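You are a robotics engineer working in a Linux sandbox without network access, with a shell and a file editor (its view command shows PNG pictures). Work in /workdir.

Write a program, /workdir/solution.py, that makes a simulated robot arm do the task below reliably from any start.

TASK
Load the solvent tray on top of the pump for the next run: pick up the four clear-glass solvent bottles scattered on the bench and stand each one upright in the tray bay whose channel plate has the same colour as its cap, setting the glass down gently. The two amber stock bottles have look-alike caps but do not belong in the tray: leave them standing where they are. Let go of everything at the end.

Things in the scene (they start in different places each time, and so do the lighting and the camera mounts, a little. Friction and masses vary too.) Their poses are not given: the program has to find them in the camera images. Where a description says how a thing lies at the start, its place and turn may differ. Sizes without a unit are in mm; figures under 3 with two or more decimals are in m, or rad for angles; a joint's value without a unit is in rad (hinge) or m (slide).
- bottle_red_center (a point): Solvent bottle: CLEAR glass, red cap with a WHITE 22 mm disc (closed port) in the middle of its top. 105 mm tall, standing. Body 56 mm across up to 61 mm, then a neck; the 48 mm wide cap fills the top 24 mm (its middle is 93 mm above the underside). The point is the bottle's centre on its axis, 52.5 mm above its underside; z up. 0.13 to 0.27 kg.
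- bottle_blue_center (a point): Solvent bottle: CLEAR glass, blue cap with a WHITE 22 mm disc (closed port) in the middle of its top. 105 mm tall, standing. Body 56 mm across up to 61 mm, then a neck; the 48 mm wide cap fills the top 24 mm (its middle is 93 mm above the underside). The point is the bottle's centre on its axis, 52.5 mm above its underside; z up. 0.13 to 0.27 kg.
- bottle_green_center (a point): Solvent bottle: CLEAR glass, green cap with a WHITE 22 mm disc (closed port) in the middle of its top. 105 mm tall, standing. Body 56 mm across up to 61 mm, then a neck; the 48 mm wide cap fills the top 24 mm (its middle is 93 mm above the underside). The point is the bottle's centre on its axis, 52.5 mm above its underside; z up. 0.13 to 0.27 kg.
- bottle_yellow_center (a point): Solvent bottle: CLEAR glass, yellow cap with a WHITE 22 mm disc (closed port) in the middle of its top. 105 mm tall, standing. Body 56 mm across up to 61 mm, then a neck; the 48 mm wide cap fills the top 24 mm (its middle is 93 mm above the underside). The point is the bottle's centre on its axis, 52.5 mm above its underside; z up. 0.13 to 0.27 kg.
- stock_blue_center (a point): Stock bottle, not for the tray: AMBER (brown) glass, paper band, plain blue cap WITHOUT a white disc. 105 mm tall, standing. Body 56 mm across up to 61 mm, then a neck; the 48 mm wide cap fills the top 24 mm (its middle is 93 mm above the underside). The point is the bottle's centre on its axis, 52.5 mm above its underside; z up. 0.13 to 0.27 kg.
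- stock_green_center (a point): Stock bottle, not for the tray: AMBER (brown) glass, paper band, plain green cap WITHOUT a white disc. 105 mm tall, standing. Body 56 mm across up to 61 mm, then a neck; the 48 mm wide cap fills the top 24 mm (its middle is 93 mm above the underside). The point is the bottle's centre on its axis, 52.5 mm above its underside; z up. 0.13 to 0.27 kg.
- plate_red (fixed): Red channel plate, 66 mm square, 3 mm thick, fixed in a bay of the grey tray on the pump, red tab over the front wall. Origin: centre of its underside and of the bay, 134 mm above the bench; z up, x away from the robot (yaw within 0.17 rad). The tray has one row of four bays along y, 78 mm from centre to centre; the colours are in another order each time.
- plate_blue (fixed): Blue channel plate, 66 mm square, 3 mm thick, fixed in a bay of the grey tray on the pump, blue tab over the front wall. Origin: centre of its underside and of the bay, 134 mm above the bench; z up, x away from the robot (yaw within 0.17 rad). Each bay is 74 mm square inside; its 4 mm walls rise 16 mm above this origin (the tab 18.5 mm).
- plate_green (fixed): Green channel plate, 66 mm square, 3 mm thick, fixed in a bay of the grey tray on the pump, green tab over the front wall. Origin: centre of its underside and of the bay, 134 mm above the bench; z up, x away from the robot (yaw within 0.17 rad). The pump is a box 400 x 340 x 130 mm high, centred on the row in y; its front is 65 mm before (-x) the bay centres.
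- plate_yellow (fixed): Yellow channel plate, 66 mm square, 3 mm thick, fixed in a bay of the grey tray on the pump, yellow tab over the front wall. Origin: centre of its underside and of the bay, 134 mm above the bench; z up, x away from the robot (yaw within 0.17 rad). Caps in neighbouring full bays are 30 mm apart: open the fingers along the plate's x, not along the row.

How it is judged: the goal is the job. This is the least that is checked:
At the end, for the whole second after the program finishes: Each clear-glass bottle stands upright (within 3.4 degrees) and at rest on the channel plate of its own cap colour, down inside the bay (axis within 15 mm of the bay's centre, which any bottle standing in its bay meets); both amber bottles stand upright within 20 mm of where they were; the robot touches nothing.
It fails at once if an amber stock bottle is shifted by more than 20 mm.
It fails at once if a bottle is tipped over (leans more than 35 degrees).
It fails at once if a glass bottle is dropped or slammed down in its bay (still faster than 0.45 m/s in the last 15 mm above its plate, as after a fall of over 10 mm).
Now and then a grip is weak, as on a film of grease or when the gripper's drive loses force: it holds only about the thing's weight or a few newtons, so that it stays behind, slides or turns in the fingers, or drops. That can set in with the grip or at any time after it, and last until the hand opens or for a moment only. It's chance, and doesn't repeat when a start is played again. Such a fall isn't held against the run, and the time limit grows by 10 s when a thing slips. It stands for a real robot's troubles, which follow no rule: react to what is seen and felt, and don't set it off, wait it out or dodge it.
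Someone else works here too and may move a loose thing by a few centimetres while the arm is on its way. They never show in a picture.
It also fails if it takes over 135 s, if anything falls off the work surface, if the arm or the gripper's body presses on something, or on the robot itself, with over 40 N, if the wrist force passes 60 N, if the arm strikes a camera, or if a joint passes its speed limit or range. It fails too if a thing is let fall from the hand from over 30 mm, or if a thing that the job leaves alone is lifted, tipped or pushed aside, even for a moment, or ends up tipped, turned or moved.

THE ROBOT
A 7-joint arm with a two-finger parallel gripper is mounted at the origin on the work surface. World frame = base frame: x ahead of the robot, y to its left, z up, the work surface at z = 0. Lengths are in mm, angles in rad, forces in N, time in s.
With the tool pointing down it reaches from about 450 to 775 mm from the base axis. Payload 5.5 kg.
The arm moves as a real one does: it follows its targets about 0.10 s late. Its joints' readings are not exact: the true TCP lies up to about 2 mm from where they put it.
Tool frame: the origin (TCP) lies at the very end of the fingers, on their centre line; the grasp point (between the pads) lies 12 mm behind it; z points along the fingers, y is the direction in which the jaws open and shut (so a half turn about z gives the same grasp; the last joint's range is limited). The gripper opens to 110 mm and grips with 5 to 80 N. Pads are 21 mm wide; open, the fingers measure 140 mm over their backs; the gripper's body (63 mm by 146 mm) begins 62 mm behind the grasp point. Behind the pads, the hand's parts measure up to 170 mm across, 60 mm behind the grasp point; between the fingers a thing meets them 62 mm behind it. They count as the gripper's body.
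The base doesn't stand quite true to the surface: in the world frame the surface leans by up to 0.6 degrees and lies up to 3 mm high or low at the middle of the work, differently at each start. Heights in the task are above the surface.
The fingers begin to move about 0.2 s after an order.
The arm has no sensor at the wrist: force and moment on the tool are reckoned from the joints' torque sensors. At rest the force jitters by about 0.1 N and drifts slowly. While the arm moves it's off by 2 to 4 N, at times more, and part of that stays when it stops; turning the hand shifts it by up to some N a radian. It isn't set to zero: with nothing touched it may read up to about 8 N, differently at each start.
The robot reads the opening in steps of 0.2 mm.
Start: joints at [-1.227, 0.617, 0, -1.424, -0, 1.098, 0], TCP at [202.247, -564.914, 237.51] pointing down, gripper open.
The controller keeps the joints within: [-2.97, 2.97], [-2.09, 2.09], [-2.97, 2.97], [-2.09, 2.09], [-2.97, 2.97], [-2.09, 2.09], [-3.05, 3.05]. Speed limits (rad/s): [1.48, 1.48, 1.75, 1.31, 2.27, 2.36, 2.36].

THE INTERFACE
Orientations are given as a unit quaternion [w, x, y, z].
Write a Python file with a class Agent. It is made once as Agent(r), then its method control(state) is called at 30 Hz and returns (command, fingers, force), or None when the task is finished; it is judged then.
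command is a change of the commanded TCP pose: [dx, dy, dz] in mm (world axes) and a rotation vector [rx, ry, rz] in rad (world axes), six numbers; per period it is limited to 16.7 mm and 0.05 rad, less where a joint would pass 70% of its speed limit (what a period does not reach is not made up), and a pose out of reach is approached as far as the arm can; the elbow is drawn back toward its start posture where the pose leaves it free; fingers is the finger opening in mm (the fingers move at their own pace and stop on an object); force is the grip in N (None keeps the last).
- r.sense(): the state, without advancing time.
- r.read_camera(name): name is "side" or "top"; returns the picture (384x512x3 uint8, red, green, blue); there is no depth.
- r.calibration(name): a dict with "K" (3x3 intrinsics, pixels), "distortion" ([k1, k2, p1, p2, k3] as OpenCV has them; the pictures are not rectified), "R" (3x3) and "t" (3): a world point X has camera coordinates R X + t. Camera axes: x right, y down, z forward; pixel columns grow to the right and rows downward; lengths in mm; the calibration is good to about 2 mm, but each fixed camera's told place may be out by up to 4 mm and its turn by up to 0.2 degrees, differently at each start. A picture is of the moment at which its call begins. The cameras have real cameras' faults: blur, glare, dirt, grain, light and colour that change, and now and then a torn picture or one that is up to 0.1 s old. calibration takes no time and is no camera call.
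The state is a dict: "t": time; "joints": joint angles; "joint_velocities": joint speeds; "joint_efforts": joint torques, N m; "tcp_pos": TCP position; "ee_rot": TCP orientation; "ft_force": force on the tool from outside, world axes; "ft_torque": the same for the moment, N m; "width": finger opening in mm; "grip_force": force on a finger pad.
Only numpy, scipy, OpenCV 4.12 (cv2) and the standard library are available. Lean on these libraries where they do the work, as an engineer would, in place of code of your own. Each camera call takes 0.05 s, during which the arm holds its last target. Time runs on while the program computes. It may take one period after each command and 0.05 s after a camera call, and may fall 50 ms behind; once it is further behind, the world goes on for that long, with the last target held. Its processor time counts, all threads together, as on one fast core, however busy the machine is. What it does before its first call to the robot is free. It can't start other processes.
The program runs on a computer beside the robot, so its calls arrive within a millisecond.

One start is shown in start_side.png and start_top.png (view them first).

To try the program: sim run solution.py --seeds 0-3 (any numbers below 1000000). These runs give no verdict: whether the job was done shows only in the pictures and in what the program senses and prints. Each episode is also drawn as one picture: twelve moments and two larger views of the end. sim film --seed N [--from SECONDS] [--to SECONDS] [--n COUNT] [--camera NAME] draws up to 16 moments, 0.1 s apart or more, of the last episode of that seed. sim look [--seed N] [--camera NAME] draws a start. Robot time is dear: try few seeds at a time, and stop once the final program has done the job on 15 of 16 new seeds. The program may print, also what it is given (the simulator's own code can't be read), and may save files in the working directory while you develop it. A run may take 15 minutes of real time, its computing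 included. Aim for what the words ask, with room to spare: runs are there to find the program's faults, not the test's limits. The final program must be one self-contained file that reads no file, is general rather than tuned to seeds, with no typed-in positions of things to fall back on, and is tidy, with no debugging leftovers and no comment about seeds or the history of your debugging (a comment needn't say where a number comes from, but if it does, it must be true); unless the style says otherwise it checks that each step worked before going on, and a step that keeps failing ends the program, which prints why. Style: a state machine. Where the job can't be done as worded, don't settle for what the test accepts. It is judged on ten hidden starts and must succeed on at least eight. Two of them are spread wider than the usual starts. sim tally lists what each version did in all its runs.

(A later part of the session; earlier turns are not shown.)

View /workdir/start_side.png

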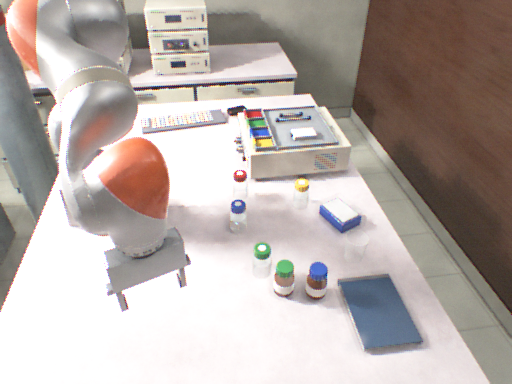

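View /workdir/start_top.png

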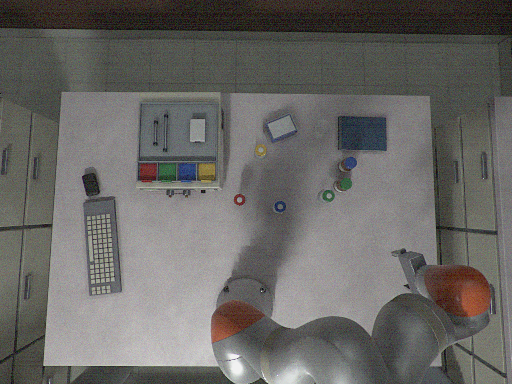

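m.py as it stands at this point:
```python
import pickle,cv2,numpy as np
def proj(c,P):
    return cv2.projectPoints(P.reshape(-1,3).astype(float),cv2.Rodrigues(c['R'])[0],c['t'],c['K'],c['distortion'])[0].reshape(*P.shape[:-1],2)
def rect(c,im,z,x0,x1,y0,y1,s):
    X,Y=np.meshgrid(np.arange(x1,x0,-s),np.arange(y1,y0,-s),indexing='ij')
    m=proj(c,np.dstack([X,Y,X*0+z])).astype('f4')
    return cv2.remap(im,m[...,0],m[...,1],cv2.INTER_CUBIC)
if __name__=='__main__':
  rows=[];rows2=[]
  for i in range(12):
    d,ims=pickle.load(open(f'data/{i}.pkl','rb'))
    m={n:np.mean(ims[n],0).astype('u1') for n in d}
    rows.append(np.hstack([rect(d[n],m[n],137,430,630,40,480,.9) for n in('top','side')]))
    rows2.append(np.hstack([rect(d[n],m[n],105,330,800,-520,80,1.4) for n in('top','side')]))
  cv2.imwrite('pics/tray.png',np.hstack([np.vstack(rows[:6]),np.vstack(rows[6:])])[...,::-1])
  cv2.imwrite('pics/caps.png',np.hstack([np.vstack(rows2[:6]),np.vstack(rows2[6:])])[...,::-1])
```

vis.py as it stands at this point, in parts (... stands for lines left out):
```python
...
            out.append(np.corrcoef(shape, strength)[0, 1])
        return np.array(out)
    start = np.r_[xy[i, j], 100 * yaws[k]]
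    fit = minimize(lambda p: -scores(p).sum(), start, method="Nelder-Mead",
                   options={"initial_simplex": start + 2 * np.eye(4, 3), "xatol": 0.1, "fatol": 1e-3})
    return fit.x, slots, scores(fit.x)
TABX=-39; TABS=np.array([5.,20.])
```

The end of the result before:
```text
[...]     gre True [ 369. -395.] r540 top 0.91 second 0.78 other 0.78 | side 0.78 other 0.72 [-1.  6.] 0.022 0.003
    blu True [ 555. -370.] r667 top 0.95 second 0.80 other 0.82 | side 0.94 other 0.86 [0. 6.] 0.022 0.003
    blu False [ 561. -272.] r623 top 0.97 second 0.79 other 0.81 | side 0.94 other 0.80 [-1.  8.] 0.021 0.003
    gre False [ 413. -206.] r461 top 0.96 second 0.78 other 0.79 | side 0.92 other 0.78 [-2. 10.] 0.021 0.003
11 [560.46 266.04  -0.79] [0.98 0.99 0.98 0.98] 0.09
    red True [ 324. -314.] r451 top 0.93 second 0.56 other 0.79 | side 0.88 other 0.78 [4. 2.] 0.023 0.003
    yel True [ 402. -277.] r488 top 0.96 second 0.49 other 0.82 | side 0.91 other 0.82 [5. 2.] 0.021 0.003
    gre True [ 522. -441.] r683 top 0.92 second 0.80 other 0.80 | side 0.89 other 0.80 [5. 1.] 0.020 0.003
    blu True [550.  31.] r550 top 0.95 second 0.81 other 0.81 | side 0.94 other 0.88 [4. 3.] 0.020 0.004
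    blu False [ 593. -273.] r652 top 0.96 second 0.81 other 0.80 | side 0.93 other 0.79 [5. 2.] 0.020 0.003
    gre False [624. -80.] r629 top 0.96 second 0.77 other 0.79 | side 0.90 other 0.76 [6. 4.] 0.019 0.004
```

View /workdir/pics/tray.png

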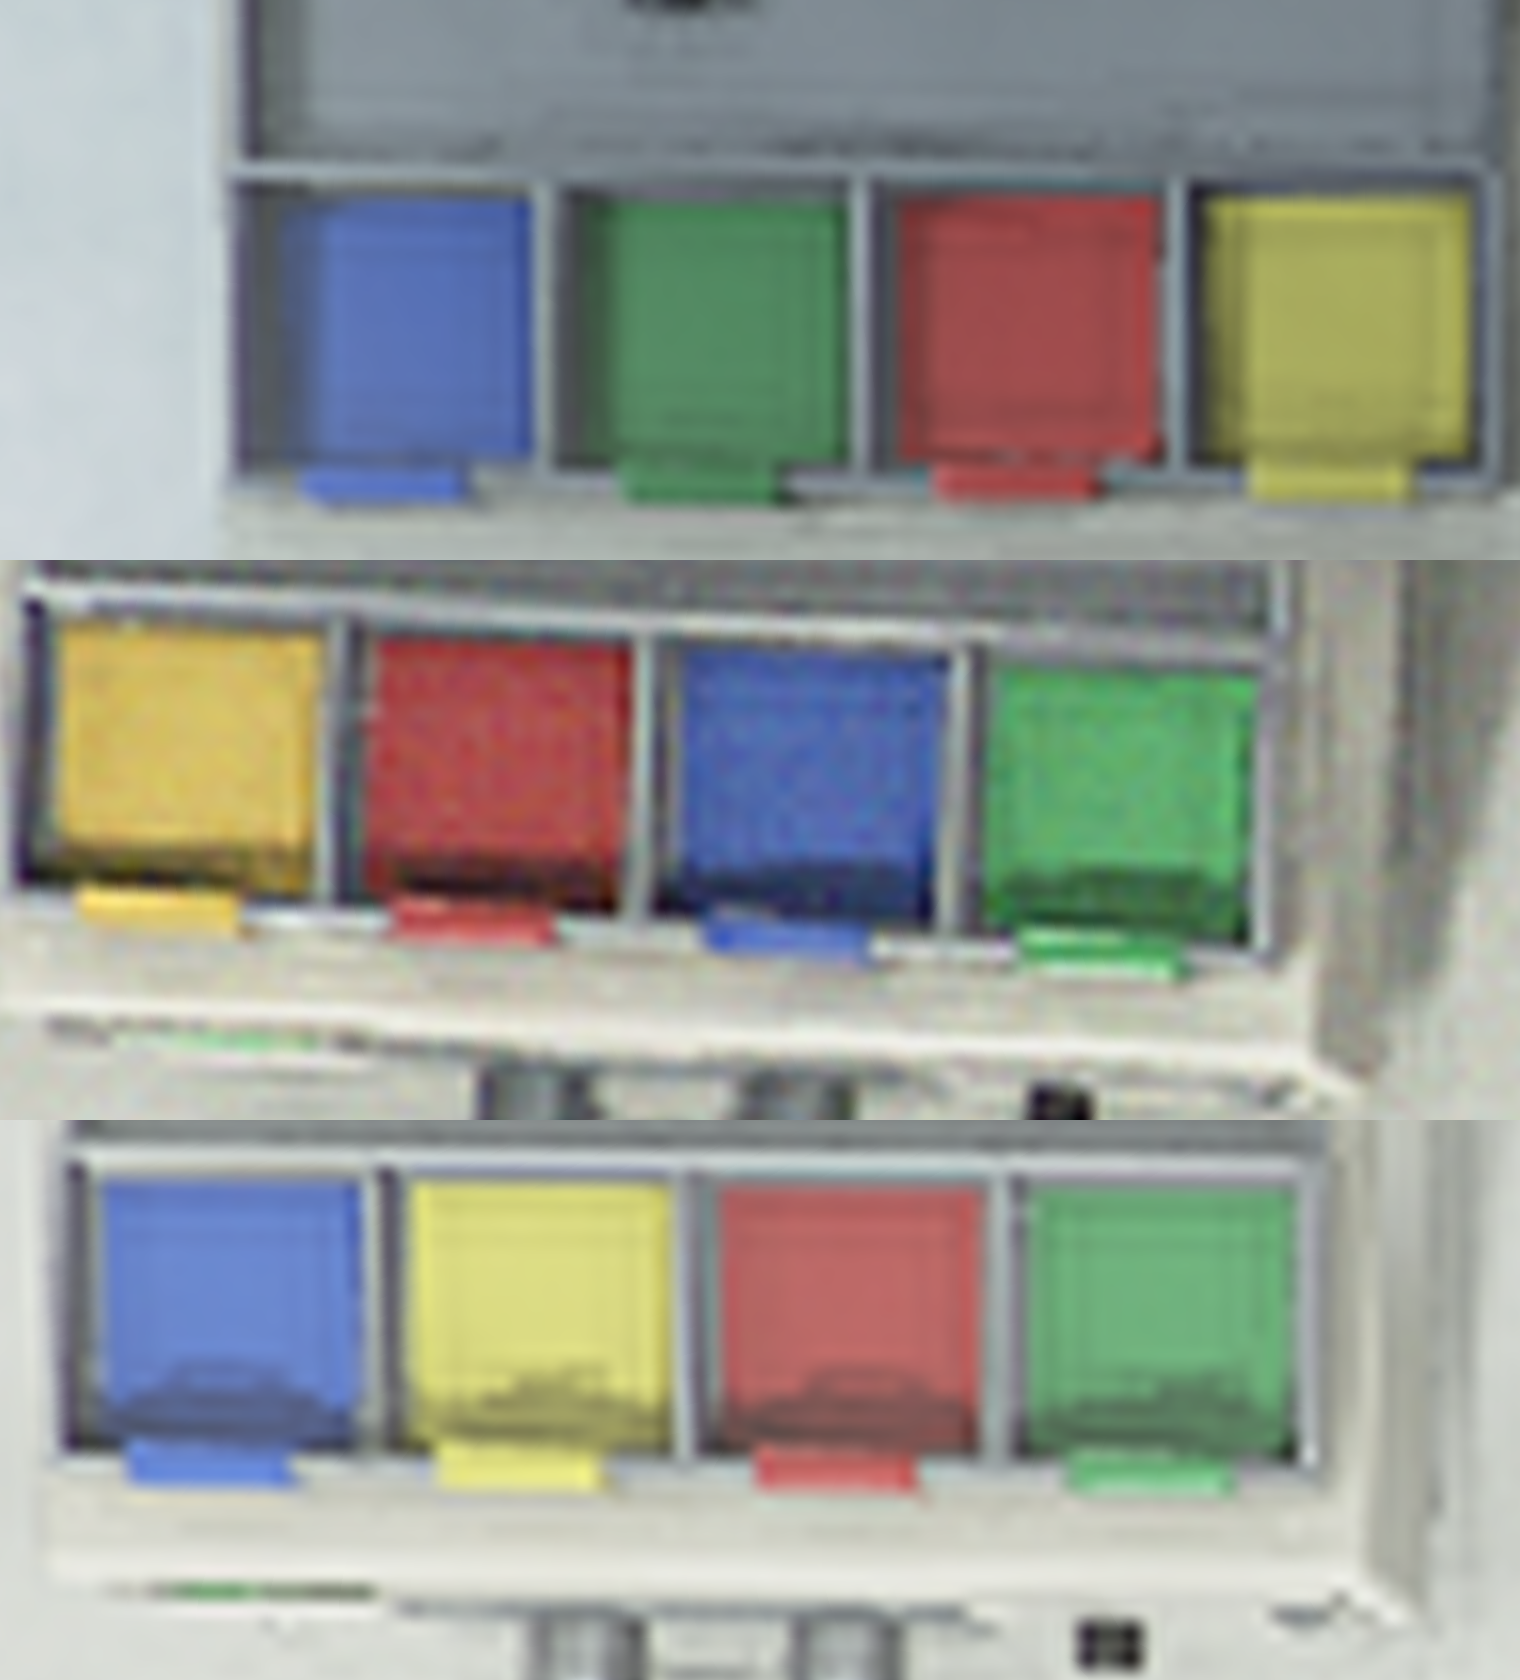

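```bash
cd /workdir; cat > solution.py <<'E'
"""Stand four solvent bottles in the tray bays of their cap colours.

The top camera finds the tray and the caps. The side camera follows a cap while the
arm hides it from above. Lengths are in mm; yaw is the direction in which the jaws open.
"""
from dataclasses import dataclass

import cv2
import numpy as np
from scipy.optimize import linear_sum_assignment, minimize
from scipy.spatial.transform import Rotation

cv2.setNumThreads(1)

# Colours: hue and tolerance, in degrees.
HUES = {"red": (-2, 28), "yellow": (52, 32), "green": (130, 55), "blue": (225, 45)}
STOCK_COLOURS = ("blue", "green")

# Bottles, tray and pump.
BOTTLE_H, CAP_R, CAP_H, PORT_R = 105.0, 24.0, 24.0, 11.0
PLATE_Z, PLATE_HALF, WALL_Z = 137.0, 33.0, 152.5
TAB_CENTRE, TAB_HALF = np.array([-39.5, 0.0]), np.array([5.0, 20.0])
SLOTS = 78.0 * (np.arange(4) - 1.5)
PUMP_CENTRE, PUMP_HALF = np.array([135.0, 0.0]), np.array([200.0, 170.0])

# The searched area covers what the arm reaches ahead of its base.
WORK_CENTRE, WORK_HALF = np.array([520.0, 0.0]), np.array([320.0, 660.0])

# Hand and motion.
PERIOD, LAG = 1 / 30, 0.10
FINGER_THICK, FINGER_HALF_WIDTH, HAND_HALF = 15.0, 10.5, np.array([85.0, 32.0])
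OPENING, GRIP_FORCE = 74.0, 30.0
GRASP_Z = 79.0
HOVER_Z = BOTTLE_H + 22
TRAVEL_Z = PLATE_Z + BOTTLE_H + 25
STANDBY = np.array([480.0, -200.0, TRAVEL_Z])
MAX_TRIES = 5


def heading(yaw):
    return np.array([np.cos(yaw), np.sin(yaw)])


def turn(yaw):
    return np.column_stack([heading(yaw), heading(yaw + np.pi / 2)])


def pointing_down(yaw):
    c, s = heading(yaw)
    return Rotation.from_matrix([[-s, c, 0], [c, s, 0], [0, 0, -1]])


def grid(half, step):
    """Points of a regular grid about zero, shaped (nx, ny, 2)."""
    counts = (np.broadcast_to(half, 2) // step).astype(int)
    return np.dstack(np.meshgrid(*[step * np.arange(-n, n + 1) for n in counts], indexing="ij"))


def soft(depth):
    """Blurred inside (1) or outside (0) of a shape, from the depth within its edge."""
    return 0.5 + 0.5 * np.tanh(depth / 2)


def box_distance(points, half):
    return np.linalg.norm(np.maximum(np.abs(points) - half, 0), axis=-1)


class View:
    """A picture, read on level planes of the world."""

    def __init__(self, calibration, frames):
        self.rotation, self.shift = calibration["R"], calibration["t"]
        self.eye = -self.rotation.T @ self.shift
        image = frames[0] if len(frames) == 1 else np.median(frames, axis=0)
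        self.intrinsics = calibration["K"]
        self.image = image.astype(np.float32)
        if np.any(calibration["distortion"]):
            self.image = cv2.undistort(self.image, self.intrinsics, calibration["distortion"])
        bench = self.chroma(WORK_CENTRE + grid((160, 400), 20), 0.0)
        self.neutral = np.median(bench.reshape(-1, 2), axis=0)

    def chroma(self, xy, z):
        plane = np.column_stack([self.rotation[:, :2], z * self.rotation[:, 2] + self.shift])
        pixels = cv2.perspectiveTransform(xy.astype(np.float32), self.intrinsics @ plane)
        rgb = cv2.remap(self.image, pixels, None, cv2.INTER_LINEAR, borderMode=cv2.BORDER_REPLICATE)
        return np.log(rgb + 20) @ np.array([[1, 0], [-0.5, 0.866], [-0.5, -0.866]], np.float32)

    def colour_map(self, colour, xy, z):
        hue, tolerance = HUES[colour]
        a, b = np.moveaxis(self.chroma(xy, z) - self.neutral, -1, 0)
        off = (np.degrees(np.arctan2(b, a)) - hue + 180) % 360 - 180
        return (np.hypot(a, b) * np.exp(-(off / tolerance) ** 4)).astype(np.float32)

    def parallax(self, xy, z, drop):
        """How far a point that lies drop below plane z seems shifted on that plane."""
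        return (self.eye[:2] - xy) * drop / (self.eye[2] - z + drop)

    def match(self, colour, shape, centre, half, z, step):
        """Points of a window, and the correlation of the shape with the colour at each."""
        xy = centre + grid(half, step)
        margin = np.array(shape.shape) // 2
        wide = centre + grid((np.array(xy.shape[:2]) // 2 + margin + 0.5) * step, step)
        strength = self.colour_map(colour, wide, z)
        shape = (shape - shape.mean()).astype(np.float32)
        size = shape.shape[::-1]
        variance = cv2.blur(strength ** 2, size) - cv2.blur(strength, size) ** 2
        variance = np.maximum(variance[margin[0]:-margin[0], margin[1]:-margin[1]], 0)
        product = cv2.matchTemplate(strength, shape, cv2.TM_CCORR) / shape.size
        noise = 0.02  # keeps grain on a colourless patch from scoring
        return xy, product / (shape.std() * np.sqrt(variance + noise ** 2))

    def cap_shape(self, ported, xy, z, step):
        skirt = self.parallax(xy, z, CAP_H)
        points = grid(CAP_R + 9 + np.abs(skirt), step)
        along = np.clip(points @ skirt / max(skirt @ skirt, 1e-6), 0, 1)
        shape = soft(CAP_R - np.linalg.norm(points - along[..., None] * skirt, axis=2))
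        return shape * soft(np.linalg.norm(points, axis=2) - PORT_R) if ported else shape

    def fit_cap(self, colour, ported, guess, reach, z):
        for half, step in ((reach, 3.0), (4.0, 1.0)):
            shape = self.cap_shape(ported, guess, z, step)
            xy, score = self.match(colour, shape, guess, half, z, step)
            best = np.unravel_index(score.argmax(), score.shape)
            guess = xy[best]
        return guess, score[best]

    def find_cap(self, bottle, guess, reach, z=BOTTLE_H):
        """Centre of the bottle's cap top near guess, or None."""
        xy, score = self.fit_cap(bottle.colour, bottle.ported, guess, reach, z)
        if score < 0.65 or self.fit_cap(bottle.colour, not bottle.ported, xy, 3, z)[1] > score:
            return None
        return xy


@dataclass
class Tray:
    centre: np.ndarray
    yaw: float
    slots: dict

    def bay(self, colour):
        return self.centre + self.slots[colour] * turn(self.yaw)[:, 1]

    def pump_distance(self, xy):
        return box_distance((xy - self.centre) @ turn(self.yaw) - PUMP_CENTRE, PUMP_HALF)


@dataclass
class Bottle:
    colour: str
    ported: bool
    xy: np.ndarray = None           # as the top camera measures
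    side_offset: np.ndarray = None  # side camera's measure less the top camera's
    base: float = 0.0               # height of what it stands on
    placed: bool = False
    tries: int = 0


def find_tray(top):
    """The row of four plates, or None."""
    step = 4.0
    square = soft(PLATE_HALF - np.abs(grid(46, step)).max(axis=2))
    xy = WORK_CENTRE + grid(WORK_HALF, step)
    maps = [top.match(c, square, WORK_CENTRE, WORK_HALF, PLATE_Z, step)[1] for c in HUES]

    def at_slots(image, yaw):
        shifts = np.rint(np.outer(SLOTS, turn(yaw)[:, 1]) / step).astype(int)
        return np.array([np.roll(image, -shift, axis=(0, 1)) for shift in shifts])

    any_plate = np.max(maps, axis=0)
    yaws = np.linspace(-0.36, 0.36, 25)
    rows = np.array([at_slots(any_plate, yaw).sum(axis=0) for yaw in yaws])
    k, i, j = np.unravel_index(rows.argmax(), rows.shape)
    fits = np.array([at_slots(m, yaws[k])[:, i, j] for m in maps])
    slots = dict(zip(HUES, SLOTS[linear_sum_assignment(-fits)[1]]))

    patches = {}
    for colour in HUES:
        points = Tray(xy[i, j], yaws[k], slots).bay(colour) + grid(52, 2.0)
        strength = top.colour_map(colour, points, PLATE_Z).ravel()
        patches[colour] = points.reshape(-1, 2), np.minimum(strength, np.percentile(strength, 75))

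    def tray_at(pose):
        return Tray(pose[:2], pose[2] / 100, slots)

    def scores(pose):
        tray = tray_at(pose)
        axes = turn(tray.yaw)
        for colour, (points, strength) in patches.items():
            bay = tray.bay(colour)
            plate = (points - bay) @ axes
            tab = plate - top.parallax(bay, PLATE_Z, PLATE_Z - WALL_Z) @ axes - TAB_CENTRE
            depth = np.maximum((PLATE_HALF - np.abs(plate)).min(axis=1), (TAB_HALF - np.abs(tab)).min(axis=1))
            yield np.corrcoef(soft(depth), strength + 1e-9 * depth)[0, 1]

    start = np.r_[xy[i, j], 100 * yaws[k]]
    pose = minimize(lambda p: -sum(scores(p)), start, method="Nelder-Mead",
                    options={"initial_simplex": start + 2 * np.eye(4, 3), "xatol": 0.1, "fatol": 1e-3}).x
    return tray_at(pose) if sorted(scores(pose))[1] > 0.8 else None


class Failure(Exception):
    """The job cannot go on."""


class Agent:
    """Each state is a generator that yields arm commands and returns the next state."""

    def __init__(self, r):
        self.robot = r
        self.calibrations = {name: r.calibration(name) for name in ("top", "side")}
        self.state = r.sense()
        self.home = self.tcp.copy()
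        jaws = self.rotation.as_matrix()[:, 1]
        self.home_yaw = np.arctan2(jaws[1], jaws[0])
        self.goal, self.yaw = self.home.copy(), self.home_yaw
        self.opening = OPENING
        self.solvents = [Bottle(colour, True) for colour in HUES]
        self.bottles = self.solvents + [Bottle(colour, False) for colour in STOCK_COLOURS]
        self.bottle = None
        self.tray = None
        self.bias = None  # robot's coordinates less the top camera's
        self.bias_covariance = 3.0 ** 2 * np.eye(2)
        self.machine = self.run()

    def control(self, state):
        self.state = state
        command = next(self.machine, None)
        return None if command is None else (command, self.opening, GRIP_FORCE)

    def run(self):
        state = self.survey
        try:
            while state is not None:
                self.note(state.__name__)
                state = yield from state()
        except Failure as failure:
            print(f"Stopped: {failure}")

    def note(self, *text):
        print(f"{self.state['t']:6.1f}", *text)

    # Sensing

    @property
    def tcp(self):
        return np.asarray(self.state["tcp_pos"])

    @property
    def rotation(self):
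        return Rotation.from_quat(self.state["ee_rot"], scalar_first=True)

    @property
    def force(self):
        return np.asarray(self.state["ft_force"])

    def look(self, camera, frames=3):
        return View(self.calibrations[camera], [self.robot.read_camera(camera) for _ in range(frames)])

    def holding(self):
        return abs(self.state["width"] - 2 * CAP_R) < 4

    # Motion

    def wait(self, seconds):
        for _ in range(round(seconds / PERIOD)):
            yield np.zeros(6)

    def move(self, goal, yaw=None, speed=420.0, tolerance=0.7, stop=None):
        """Go in a straight line, making up what the arm falls behind. False if stop() cut in."""
        start, start_yaw = self.goal, self.yaw
        way = np.r_[goal - start, 0.0 if yaw is None else yaw - start_yaw]
        length = np.linalg.norm(way[:3])
        duration = max(1.5 * length / speed, np.sqrt(6 * length / 1200), 1.5 * abs(way[3]), 0.2)

        def reference(t):
            s = np.clip(t / duration, 0, 1)
            return np.r_[start, start_yaw] + way * s * s * (3 - 2 * s)

        t = 0.0
        while t < duration + 3:
            if stop is not None and stop():
                self.goal, self.yaw = reference(t)[:3], reference(t)[3]
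                return False
            due = reference(t - LAG)
            lag = np.r_[due[:3] - self.tcp, (pointing_down(due[3]) * self.rotation.inv()).as_rotvec()]
            if t > duration + LAG and np.linalg.norm(lag * (1, 1, 1, 150, 150, 50)) < tolerance:
                self.goal, self.yaw = due[:3], due[3]
                return True
            step = reference(t + PERIOD) - reference(t)
            yield np.r_[step[:3], 0, 0, step[3]] + 0.12 * lag
            t += PERIOD
        raise Failure(f"the arm does not reach {np.round(goal)}")

    def move_to_height(self, z, **options):
        return (yield from self.move(np.r_[self.goal[:2], z], **options))

    def grasp_yaw(self, bottle):
        """Jaw direction with room for the hand, as near to the tray's as may be."""
        others = np.array([b.xy - bottle.xy for b in self.bottles if b is not bottle])
        finger_half = (OPENING / 2 + FINGER_THICK, FINGER_HALF_WIDTH)
        corners = HAND_HALF * [(1, 1), (1, -1), (-1, 1), (-1, -1)]

        def merit(yaw):
            axes = turn(yaw)
            room = min(box_distance(others @ axes, finger_half).min() - CAP_R,
                       self.tray.pump_distance(bottle.xy + corners @ axes.T).min() + 8)
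            return min(room, 20) - 8 * abs(yaw - self.tray.yaw)

        return max(self.tray.yaw + np.linspace(-0.8, 0.8, 33), key=merit)

    # States

    def survey(self):
        top, side = self.look("top", 5), self.look("side")
        self.tray = find_tray(top)
        for b in self.bottles:
            b.xy, score = top.fit_cap(b.colour, b.ported, WORK_CENTRE, WORK_HALF, BOTTLE_H)
            b.side_offset = side.find_cap(b, b.xy, 20) - b.xy
            self.note(b.colour, b.xy, b.side_offset)
        self.bias = np.median([b.side_offset for b in self.bottles], axis=0) * (0.45, 0.2)
        self.note(self.tray, self.bias)
        yield from self.wait(PERIOD)
        return self.choose

    def choose(self):
        yield from self.wait(PERIOD)
        left = [b for b in self.solvents if not b.placed]
        if not left:
            yield from self.move(self.home, self.home_yaw, tolerance=3)
            self.look("top"), self.look("side")
            return None
        self.bottle = max(left, key=lambda b: self.tray.slots[b.colour])
        return self.approach

    def moved(self):
        b = self.bottle
        xy = self.look("side").find_cap(b, b.xy + b.side_offset, 70)
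        self.note("seen", None if xy is None else xy - b.side_offset - b.xy)
        if xy is None or np.linalg.norm(xy - b.side_offset - b.xy) < 4:
            return False
        b.xy = xy - b.side_offset
        return True

    def approach(self):
        b = self.bottle
        self.opening = OPENING
        yield from self.move(np.r_[b.xy + self.bias, HOVER_Z], self.grasp_yaw(b))
        return self.approach if self.moved() else self.descend

    def descend(self):
        yield from self.move_to_height(GRASP_Z, speed=70)
        if self.moved():
            yield from self.move_to_height(HOVER_Z)
            return self.approach
        return self.grasp

    def grasp(self):
        b = self.bottle
        self.opening = 0.0
        yield from self.wait(1.0)
        self.note(self.state["width"], self.state["grip_force"], self.yaw)
        seen = self.look("side").find_cap(b, b.xy + b.side_offset, 20)
        jaws, across = turn(self.yaw).T
        if seen is not None:
            error = (self.tcp[:2] - (seen - b.side_offset) - self.bias) @ jaws
            gain = self.bias_covariance @ jaws / (jaws @ self.bias_covariance @ jaws + 1.5 ** 2)
            self.bias = self.bias + gain * error
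            self.bias_covariance = self.bias_covariance - np.outer(gain, jaws @ self.bias_covariance)
            self.note("shift", seen - b.side_offset - b.xy, self.bias)
        self.in_hand = (b.xy + self.bias - self.tcp[:2]) @ across
        return self.lift

    def hang(self):
        z = self.tcp[2] - GRASP_Z + BOTTLE_H
        xy = self.look("side").find_cap(self.bottle, self.tcp[:2], 60, z)
        self.note("hang", None if xy is None else (xy - self.tcp[:2] + self.bias - self.bottle.side_offset).round(1), self.state["width"], self.state["grip_force"])

    def lift(self):
        yield from self.move_to_height(GRASP_Z + 10, speed=60)
        self.hang()
        yield from self.move_to_height(GRASP_Z + WALL_Z + 30, speed=250, tolerance=2)
        self.hang()
        return self.carry

    def carry(self):
        xy = self.tray.bay(self.bottle.colour) + self.bias - self.in_hand * turn(self.tray.yaw)[:, 1]
        yield from self.move(np.r_[xy, self.goal[2]], self.tray.yaw, speed=330)
        self.hang()
        return self.lower

    def lower(self):
        yield from self.move_to_height(GRASP_Z + PLATE_Z + 21, speed=80)
        rest = self.force[2]
        while self.force[2] - rest < 6 and self.tcp[2] > GRASP_Z + PLATE_Z - 14:
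            yield np.array([0, 0, -12 * PERIOD, 0, 0, 0])
        self.note("touch", self.tcp[2] - GRASP_Z - PLATE_Z)
        yield np.array([0, 0, 12 * LAG, 0, 0, 0])
        yield from self.wait(0.3)
        self.goal = self.tcp.copy()
        self.hang()
        return self.release

    def release(self):
        self.opening = OPENING
        yield from self.wait(0.7)
        yield from self.move_to_height(TRAVEL_Z, speed=150, tolerance=2)
        self.look("top")
        yield from self.move(STANDBY, tolerance=3)
        b = self.bottle
        bay = self.tray.bay(b.colour)
        for name in ("top", "side"):
            xy, s = self.look(name).fit_cap(b.colour, True, bay, 30, PLATE_Z + BOTTLE_H)
            self.note(name, (xy - bay).round(1), s)
        b.placed = True
        b.xy = bay
        return self.choose
E
cat > devtail.py <<'E'


import pickle as _p, os as _os
_Base = Agent
class Agent(_Base):
    def __init__(s, r):
        s.log=[]; s.pics=[]; s.cur=''
        super().__init__(r)
        s.key='%08x'%(int(abs(s.calibrations['top']['t'][0])*1e6)%(1<<32)); print('key',s.key)
    def note(s,*t):
        if len(t)==1: s.cur=t[0]
        super().note(*t)
    def look(s,camera,*a,**k):
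        v=super().look(camera,*a,**k); s.pics.append((s.state['t'],s.cur,camera,v.raw if hasattr(v,'raw') else v.image.astype('u1'),s.tcp.copy())); return v
    def control(s,st):
        out=super().control(st)
        s.log.append((s.cur,st,out))
        if out is None or (st['t']>130 and len(s.log)%60==0):
            _os.makedirs('logs',exist_ok=True); _p.dump((s.calibrations,s.log,s.pics),open(f'logs/{s.key}.pkl','wb'))
        return out
E
cat solution.py devtail.py > dev.py; time sim run dev.py --seeds 9
```

```text
seed 9: ran (63.62 s, 0.27 s of it while the program computed)
  peaks (forces smoothed over 0.04 s; joint_speed as a share of its limit): {'wrist_N': 17.34, 'joint_speed': 0.55}; upsets: ['bottle_red was moved 22 mm at 3.7 s']
  printed:
    key 02444081
       0.0 survey
       0.0 red [ 596. -302.] [-9.  2.]
       0.0 yellow [ 457. -183.] [-8.  2.]
       0.0 green [603. -19.] [-10.   0.]
       0.0 blue [438. -41.] [-9.  2.]
       0.0 blue [ 597. -208.] [-10.   0.]
       0.0 green [ 452. -403.] [-8.  2.]
       0.0 Tray(centre=array([555.19650367, 276.75868377]), yaw=np.float64(-0.04332893592212749), slots={'red': np.float64(39.0), 'yellow': np.float64(117.0), 'green': np.float64(-117.0), 'blue': np.float64(-39.0)}) [-4.05  0.4 ]
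       0.7 choose
       0.7 approach
       2.5 seen [0. 0.]
       2.5 descend
       3.8 seen [0. 0.]
       3.8 grasp
       5.0 47.502 29.997649490833282 -0.0433289359221275
       5.0 shift [-1.  0.] [-3.23491226  0.364661  ]
       5.0 lift
       5.5 hang [-0.2 -0.6] 47.502 29.99956637620926
       6.8 hang [ 0.8 -1.6] 47.502 29.999727308750153
       6.8 carry
       9.7 hang [-2.2 -3.6] 47.502 29.999461770057678
       9.7 lower
      12.5 touch -2.6060511815986445
      12.8 hang [-2.2 -1.6] 47.502 29.998106360435486
      12.8 release
      16.8 top [ 0. -4.] 0.9172296
      16.8 side [31. 24.] 0.017041331
      16.8 choose
      17.1 approach
      18.3 seen [-19. -12.]
      18.3 approach
      18.9 seen [ 0. -1.]
      18.9 descend
      20.2 seen [0. 0.]
      20.2 grasp
      21.3 47.502 29.986753463745117 -0.04332893592212749
      21.3 shift [2. 0.] [-4.10945557  0.40257776]
      21.3 lift
      21.8 hang [1.9 1.4] 47.502 29.99235838651657
      23.1 hang [ 1.9 -1.6] 47.502 29.992443323135376
      23.1 carry
      26.3 hang [-2.1 -3.6] 47.502 29.992490708827972
      26.3 lower
      29.0 touch -2.1761379487121815
      29.4 hang [-1.1  1.4] 47.502 29.989700317382812
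      29.4 release
      33.0 top [ 0. -1.] 0.9021622
      33.0 side [ 4. 15.] 0.02320778
      33.0 choose
      33.3 approach
      34.5 seen [ 0. -1.]
      34.5 descend
      35.7 seen [0. 0.]
      35.7 grasp
      36.9 47.502 30.000111758708954 -0.04332893592212749
      36.9 shift [-2. -1.] [-3.50351246  0.37630645]
      36.9 lift
      37.4 hang [-2.5 -0.6] 47.502 29.999943673610687
      38.7 hang [ 0.5 -0.6] 47.502 30.000067055225372
      38.7 carry
      40.4 hang [ 0.5 -1.6] 47.502 30.000179708003998
      40.4 lower
      43.1 touch -1.786581596163586
      43.4 hang [ 1.5 -2.6] 47.502 30.000028610229492
      43.4 release
      46.8 top [ 1. -2.] 0.86569005
      46.8 side [-2. 19.] 0.1350921
      46.8 choose
      47.1 approach
      48.4 seen [ 0. -1.]
      48.4 descend
      49.6 seen [-1. -1.]
      49.6 grasp
      50.8 47.502 29.999469816684723 -0.04332893592212749
      50.8 shift [ 1. -1.] [-3.74097008  0.38660168]
      50.8 lift
      51.3 hang [ 0.3 -0.6] 47.502 29.998589158058167
      52.6 hang [ 1.3 -1.6] 47.502 29.998709857463837
      52.6 carry
      53.9 hang [ 0.3 -2.6] 47.502 29.998719692230225
      53.9 lower
      56.5 touch -0.5665696450196549
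      56.8 hang [ 0.3 -0.6] 47.502 29.99908447265625
      56.8 release
      59.9 top [ 0. -1.] 0.85255694
      59.9 side [18.  1.] 0.17163077
      59.9 choose
seed 9 drawn, picture: /workdir/pics/film_13_9.png
1 run

real	1m27.732s
user	0m0.036s
sys	0m0.012s
```

View /workdir/pics/film_13_9.png

```bash
cd /workdir; cat > show.py <<'E'
import pickle,sys,cv2,numpy as np
from m import proj
cal,log,pics=pickle.load(open(f'logs/{sys.argv[1]}.pkl','rb'))
t0,t1=map(float,sys.argv[2:4])
T=[]
for t,cur,cam,im,tcp in pics:
    if not t0<=t<=t1: continue
    if im.ndim==4: im=im[0]
    c=tcp if (cam=='side' and tcp[2]<266) else np.array([555,260,200.])
    u,v=proj(cal[cam],c[None])[0]
    p=cv2.resize(cv2.getRectSubPix(im,(110,110),(float(u),float(v))),(385,385),interpolation=cv2.INTER_CUBIC)
    cv2.putText(p,f'{t:.1f} {cur} {cam}',(3,14),0,.5,(255,0,255),1);T.append(p)
T=T[:20]
while len(T)%5:T.append(T[0]*0)
cv2.imwrite('pics/show.png',np.vstack([np.hstack(T[i:i+5]) for i in range(0,len(T),5)])[...,::-1])
E
python3 show.py 02444081 2 34
python3 - <<'E'
import pickle,numpy as np
np.set_printoptions(precision=2,suppress=True,linewidth=200)
cal,log,pics=pickle.load(open('logs/02444081.pkl','rb'))
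for i,(c,s,o) in enumerate(log):
    if s['t']<14.5 and (i%5==0 or 12.2<s['t']<12.8): print('%.2f'%s['t'],c,s['tcp_pos'],s['ft_force'],s['ft_torque'],'%.1f %.1f'%(s['width'],s['grip_force']))
E
```

View /workdir/pics/show.png

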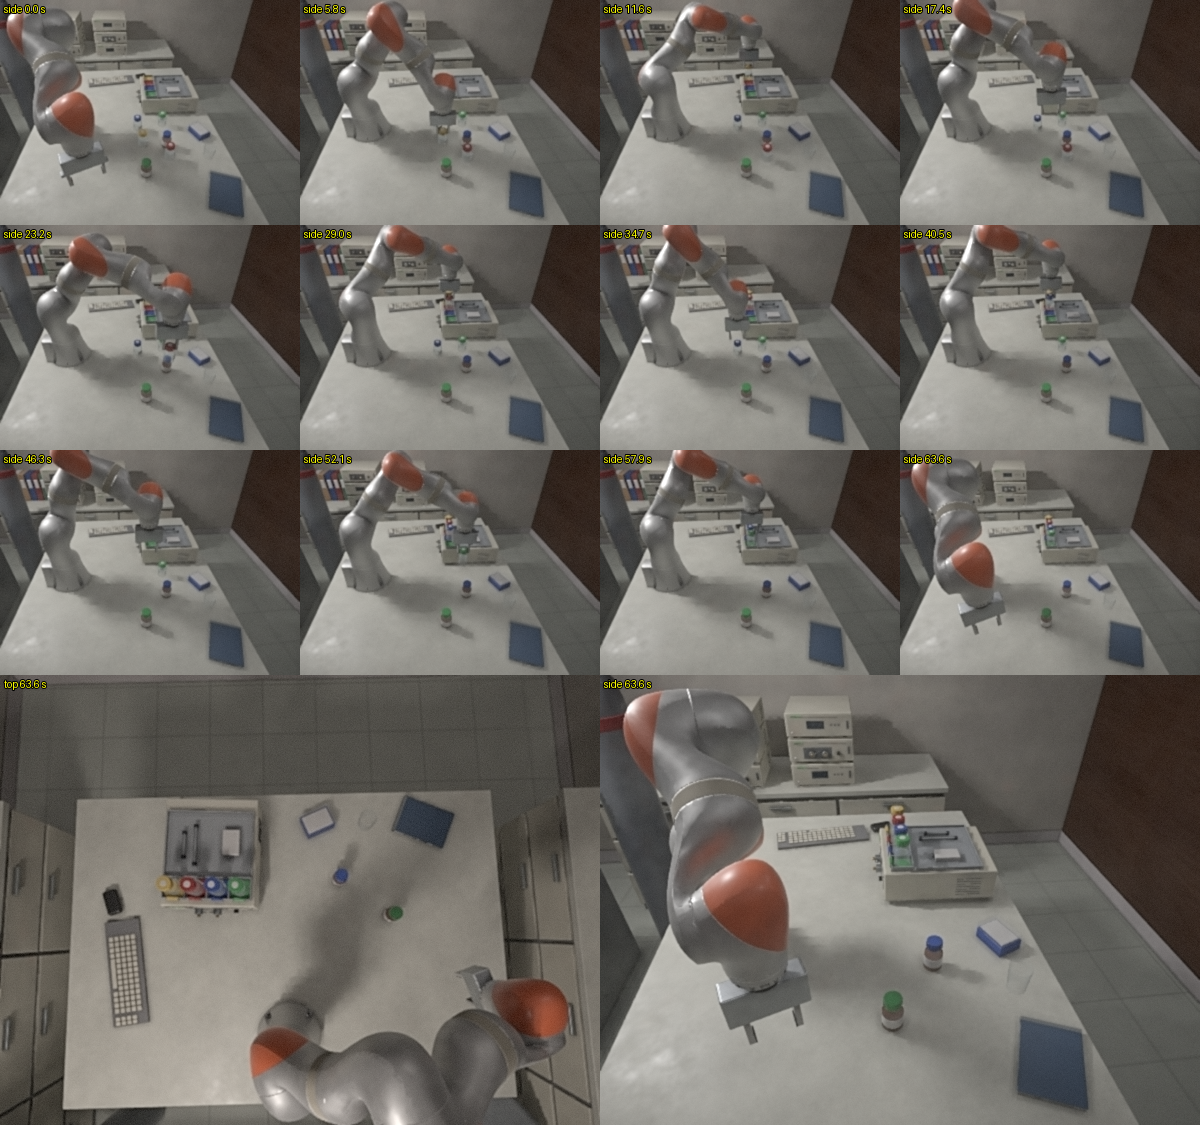

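```text
0.00 survey [ 202.29 -564.92  237.54] [-1.37 -0.84 -1.15] [ 0.13 -0.08 -0.09] 110.5 0.0
0.83 approach [ 202.55 -564.49  237.39] [-3.22 -1.87 -1.13] [ 0.09 -0.09 -0.19] 110.5 0.0
1.00 approach [ 209.86 -553.3   234.11] [-1.28 -3.75 -3.77] [ 0.35 -0.12  0.05] 79.7 0.0
1.17 approach [ 228.55 -525.18  226.01] [-1.92 -3.33 -1.14] [ 0.11 -0.07 -0.05] 74.3 0.0
1.33 approach [ 256.13 -483.34  213.92] [-2.12 -0.39 -1.97] [ 0.12 -0.13 -0.17] 74.1 0.0
1.50 approach [ 289.68 -432.15  199.14] [-1.65 -2.73 -1.72] [ 0.22 -0.12 -0.  ] 74.1 0.0
1.67 approach [ 326.2  -376.26  182.96] [-1.15 -1.8  -1.84] [ 0.21 -0.14 -0.  ] 74.1 0.0
1.83 approach [ 362.79 -320.11  166.76] [-1.51 -2.72 -2.97] [ 0.34 -0.25  0.  ] 74.1 0.0
2.00 approach [ 396.61 -268.3   151.84] [-1.52 -1.84 -2.53] [ 0.3  -0.26 -0.03] 74.1 0.0
2.17 approach [ 424.68 -225.25  139.37] [-1.54 -0.78 -3.33] [ 0.36 -0.33 -0.03] 74.1 0.0
2.33 approach [ 444.14 -195.46  130.79] [-1.13 -0.49 -1.98] [ 0.27 -0.25 -0.02] 74.1 0.0
2.50 approach [ 452.21 -183.26  127.2 ] [-1.47 -0.76 -2.94] [ 0.29 -0.29 -0.03] 74.1 0.0
2.82 descend [ 453.18 -182.28  126.46] [-2.45 -1.96 -1.7 ] [ 0.23 -0.25 -0.03] 74.1 0.0
2.98 descend [ 453.11 -182.41  121.92] [-2.06 -2.39 -1.7 ] [ 0.22 -0.22  0.01] 74.1 0.0
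3.15 descend [ 453.   -182.57  112.96] [-2.28 -1.22 -3.05] [ 0.28 -0.31 -0.06] 74.1 0.0
3.32 descend [ 452.9  -182.57  101.74] [-2.77 -2.24 -3.07] [ 0.3  -0.32 -0.04] 74.1 0.0
3.48 descend [ 452.9  -182.59   90.77] [-2.49 -3.13 -3.01] [ 0.3  -0.28  0.04] 74.1 0.0
3.65 descend [ 452.87 -182.6    82.49] [-2.5  -1.73 -2.79] [ 0.23 -0.25 -0.05] 74.1 0.0
3.82 grasp [ 452.92 -182.58   79.21] [-1.45 -3.36 -4.18] [ 0.39 -0.34  0.13] 74.1 0.0
4.13 grasp [ 452.96 -182.59   78.89] [-1.15 -3.08 -3.17] [ 0.32 -0.26  0.12] 74.1 0.0
4.30 grasp [ 452.98 -182.6    78.92] [-1.54 -2.85 -2.66] [ 0.31 -0.22  0.08] 47.5 30.0
4.47 grasp [ 452.97 -182.59   78.91] [-1.67 -2.76 -2.68] [ 0.3  -0.25  0.07] 47.5 30.0
4.63 grasp [ 452.98 -182.63   78.91] [-1.57 -3.   -2.73] [ 0.29 -0.23  0.07] 47.5 30.0
4.80 grasp [ 453.   -182.61   78.92] [-1.66 -2.86 -2.42] [ 0.29 -0.23  0.09] 47.5 30.0
4.97 lift [ 452.97 -182.57   78.91] [-1.67 -2.9  -2.32] [ 0.3  -0.21  0.09] 47.5 30.0
5.28 lift [ 452.85 -182.53   81.37] [-3.79 -3.28 -5.12] [ 0.27 -0.26 -0.02] 47.5 30.0
5.45 lift [ 453.05 -182.65   87.93] [-1.87 -2.77 -3.92] [ 0.26 -0.25  0.06] 47.5 30.0
5.77 lift [ 452.84 -182.57   90.47] [-1.75 -2.22 -6.4 ] [ 0.25 -0.25  0.04] 47.5 30.0
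5.93 lift [ 452.86 -182.54  106.84] [-2.66 -1.96 -6.31] [ 0.25 -0.27 -0.05] 47.5 30.0
6.10 lift [ 453.08 -182.63  138.86] [-1.9  -2.15 -5.44] [ 0.23 -0.23  0.01] 47.5 30.0
6.27 lift [ 453.14 -182.68  178.85] [-2.04 -2.89 -4.75] [ 0.27 -0.24  0.05] 47.5 30.0
6.43 lift [ 453.11 -182.7   218.26] [-1.83 -1.86 -5.09] [ 0.32 -0.3  -0.01] 47.5 30.0
6.60 lift [ 452.98 -182.66  248.24] [-1.69 -1.86 -2.9 ] [ 0.22 -0.2   0.01] 47.5 30.0
6.77 lift [ 452.89 -182.61  260.68] [-2.49 -2.68 -4.73] [ 0.33 -0.33  0.01] 47.5 30.0
7.08 carry [ 452.95 -181.73  261.89] [-1.62 -4.   -5.28] [ 0.22 -0.24  0.11] 47.5 30.0
7.25 carry [ 454.67 -172.64  261.7 ] [-3.39 -2.69 -5.48] [ 0.18 -0.3  -0.11] 47.5 30.0
7.42 carry [ 458.43 -152.39  261.57] [-2.39 -2.83 -5.16] [ 0.2  -0.28 -0.04] 47.5 30.0
7.58 carry [ 463.92 -122.26  261.5 ] [-2.79 -4.12 -4.13] [ 0.18 -0.2   0.05] 47.5 30.0
7.75 carry [470.89 -83.89 261.49] [-2.5  -2.52 -4.85] [ 0.2  -0.24 -0.02] 47.5 30.0
7.92 carry [478.97 -39.14 261.51] [-2.82 -4.2  -4.36] [ 0.22 -0.21  0.08] 47.5 30.0
8.08 carry [487.9   10.41 261.51] [-2.08 -4.21 -5.58] [ 0.35 -0.3   0.12] 47.5 30.0
8.25 carry [497.37  63.   261.56] [-1.66 -3.08 -3.68] [ 0.19 -0.18  0.07] 47.5 30.0
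8.42 carry [507.06 116.91 261.54] [-3.01 -3.35 -5.39] [ 0.34 -0.3   0.03] 47.5 30.0
8.58 carry [516.67 170.56 261.53] [-2.54 -2.8  -4.11] [ 0.25 -0.21  0.05] 47.5 30.0
8.75 carry [525.94 222.07 261.49] [-1.63 -3.97 -4.66] [ 0.35 -0.23  0.19] 47.5 30.0
8.92 carry [534.56 269.85 261.5 ] [-2.18 -2.17 -4.5 ] [ 0.31 -0.25  0.04] 47.5 30.0
9.08 carry [542.14 312.25 261.43] [-2.41 -2.04 -4.94] [ 0.34 -0.28  0.02] 47.5 30.0
9.25 carry [548.47 347.41 261.42] [-2.33 -2.48 -4.6 ] [ 0.36 -0.27  0.05] 47.5 30.0
9.42 carry [553.22 373.73 261.4 ] [-2.47 -1.86 -5.19] [ 0.39 -0.31  0.02] 47.5 30.0
9.58 carry [556.09 389.56 261.45] [-3.63 -1.55 -4.87] [ 0.37 -0.34 -0.07] 47.5 30.0
9.90 lower [557.09 394.24 261.52] [-2.96 -2.74 -3.48] [ 0.19 -0.2  -0.02] 47.5 30.0
10.07 lower [557.18 394.29 257.9 ] [-1.98 -2.87 -3.85] [ 0.28 -0.25  0.06] 47.5 30.0
10.23 lower [557.06 394.1  246.44] [-2.66 -2.28 -4.3 ] [ 0.22 -0.22 -0.03] 47.5 30.0
10.40 lower [556.94 393.99 238.12] [-2.45 -2.85 -5.13] [ 0.23 -0.22  0.03] 47.5 30.0
10.57 lower [557.02 394.05 236.54] [-2.68 -2.26 -3.96] [ 0.21 -0.23 -0.02] 47.5 30.0
10.73 lower [557.04 394.05 234.6 ] [-2.4  -2.36 -4.27] [ 0.23 -0.24 -0.  ] 47.5 30.0
10.90 lower [557.04 394.06 232.59] [-2.54 -2.36 -3.6 ] [ 0.19 -0.19 -0.02] 47.5 30.0
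11.07 lower [557.03 394.04 230.58] [-2.27 -3.15 -5.16] [ 0.32 -0.27  0.07] 47.5 30.0
11.23 lower [557.03 394.06 228.61] [-2.52 -2.8  -3.43] [ 0.18 -0.17  0.01] 47.5 30.0
11.40 lower [557.04 394.03 226.59] [-2.19 -3.   -3.71] [ 0.21 -0.19  0.05] 47.5 30.0
11.57 lower [557.04 394.04 224.6 ] [-2.22 -3.16 -4.8 ] [ 0.29 -0.25  0.08] 47.5 30.0
11.73 lower [557.02 394.04 222.58] [-2.79 -3.09 -5.47] [ 0.34 -0.33  0.01] 47.5 30.0
11.90 lower [557.04 394.02 220.59] [-2.73 -4.35 -4.47] [ 0.31 -0.25  0.12] 47.5 30.0
12.07 lower [557.04 394.05 218.6 ] [-2.7  -3.67 -5.3 ] [ 0.34 -0.31  0.06] 47.5 30.0
12.23 lower [557.04 394.02 216.59] [-1.51 -1.98 -4.21] [ 0.2  -0.2   0.02] 47.5 30.0
12.27 lower [557.02 394.01 216.17] [-1.49 -2.36 -4.65] [ 0.25 -0.21  0.08] 47.5 30.0
12.30 lower [557.06 394.   215.79] [-1.86 -1.66 -4.13] [ 0.19 -0.2  -0.02] 47.5 30.0
12.33 lower [557.02 394.06 215.39] [-1.83 -1.76 -4.52] [ 0.23 -0.24 -0.01] 47.5 30.0
12.37 lower [557.03 394.07 215.  ] [-2.03 -2.22 -3.18] [ 0.16 -0.16  0.01] 47.5 30.0
12.40 lower [557.04 394.04 214.59] [-2.42 -2.33 -3.93] [ 0.21 -0.21 -0.01] 47.5 30.0
12.43 lower [557.02 394.04 214.17] [-2.65 -3.58 -3.45] [ 0.22 -0.19  0.07] 47.5 30.0
12.47 lower [557.02 394.02 213.77] [-2.93 -2.69 -3.29] [ 0.16 -0.18 -0.01] 47.5 30.0
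12.50 lower [557.05 394.03 213.39] [-4.27 -5.04  5.76] [-0.13 -0.06  0.01] 47.5 30.0
12.53 lower [557.09 394.08 213.25] [-4.53 -5.37 11.5 ] [-0.03  0.06  0.07] 47.5 30.0
12.57 lower [557.15 394.14 213.34] [-2.99 -4.24  5.39] [ 0.08 -0.04  0.1 ] 47.5 30.0
12.60 lower [557.15 394.1  213.42] [-1.73 -3.44 -1.08] [ 0.25 -0.26  0.09] 47.5 30.0
12.63 lower [557.16 394.1  213.49] [-1.83 -3.42 -2.32] [ 0.28 -0.27  0.1 ] 47.5 30.0
12.67 lower [557.11 394.07 213.45] [-2.09 -3.35 -2.41] [ 0.27 -0.22  0.08] 47.5 30.0
12.70 lower [557.07 394.09 213.48] [-1.78 -3.5  -2.33] [ 0.24 -0.19  0.1 ] 47.5 30.0
12.73 lower [557.09 394.06 213.49] [-1.99 -3.62 -2.54] [ 0.25 -0.21  0.11] 47.5 30.0
12.77 lower [557.07 394.09 213.49] [-2.02 -3.52 -2.58] [ 0.27 -0.22  0.09] 47.5 30.0
13.05 release [557.06 394.05 213.46] [-2.22 -3.61 -2.51] [ 0.25 -0.22  0.1 ] 47.5 30.0
13.22 release [557.06 394.09 213.53] [-2.38 -4.1  -1.2 ] [ 0.24 -0.18  0.11] 52.4 0.0
13.38 release [557.12 394.07 213.58] [-2.47 -4.11 -1.68] [ 0.25 -0.21  0.11] 73.2 0.0
13.55 release [557.1  394.08 213.58] [-2.46 -4.06 -1.65] [ 0.27 -0.21  0.11] 73.9 0.0
13.72 release [557.09 394.08 213.58] [-2.47 -4.18 -1.83] [ 0.27 -0.21  0.11] 74.1 0.0
13.88 release [556.96 393.98 219.56] [-2.14 -1.53 -4.33] [ 0.27 -0.3  -0.05] 74.1 0.0
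14.05 release [557.14 394.1  240.17] [-1.55 -2.52 -3.3 ] [ 0.33 -0.3   0.07] 74.1 0.0
14.22 release [557.22 394.17 260.77] [-2.97 -3.01 -1.33] [ 0.31 -0.31 -0.01] 74.1 0.0
```

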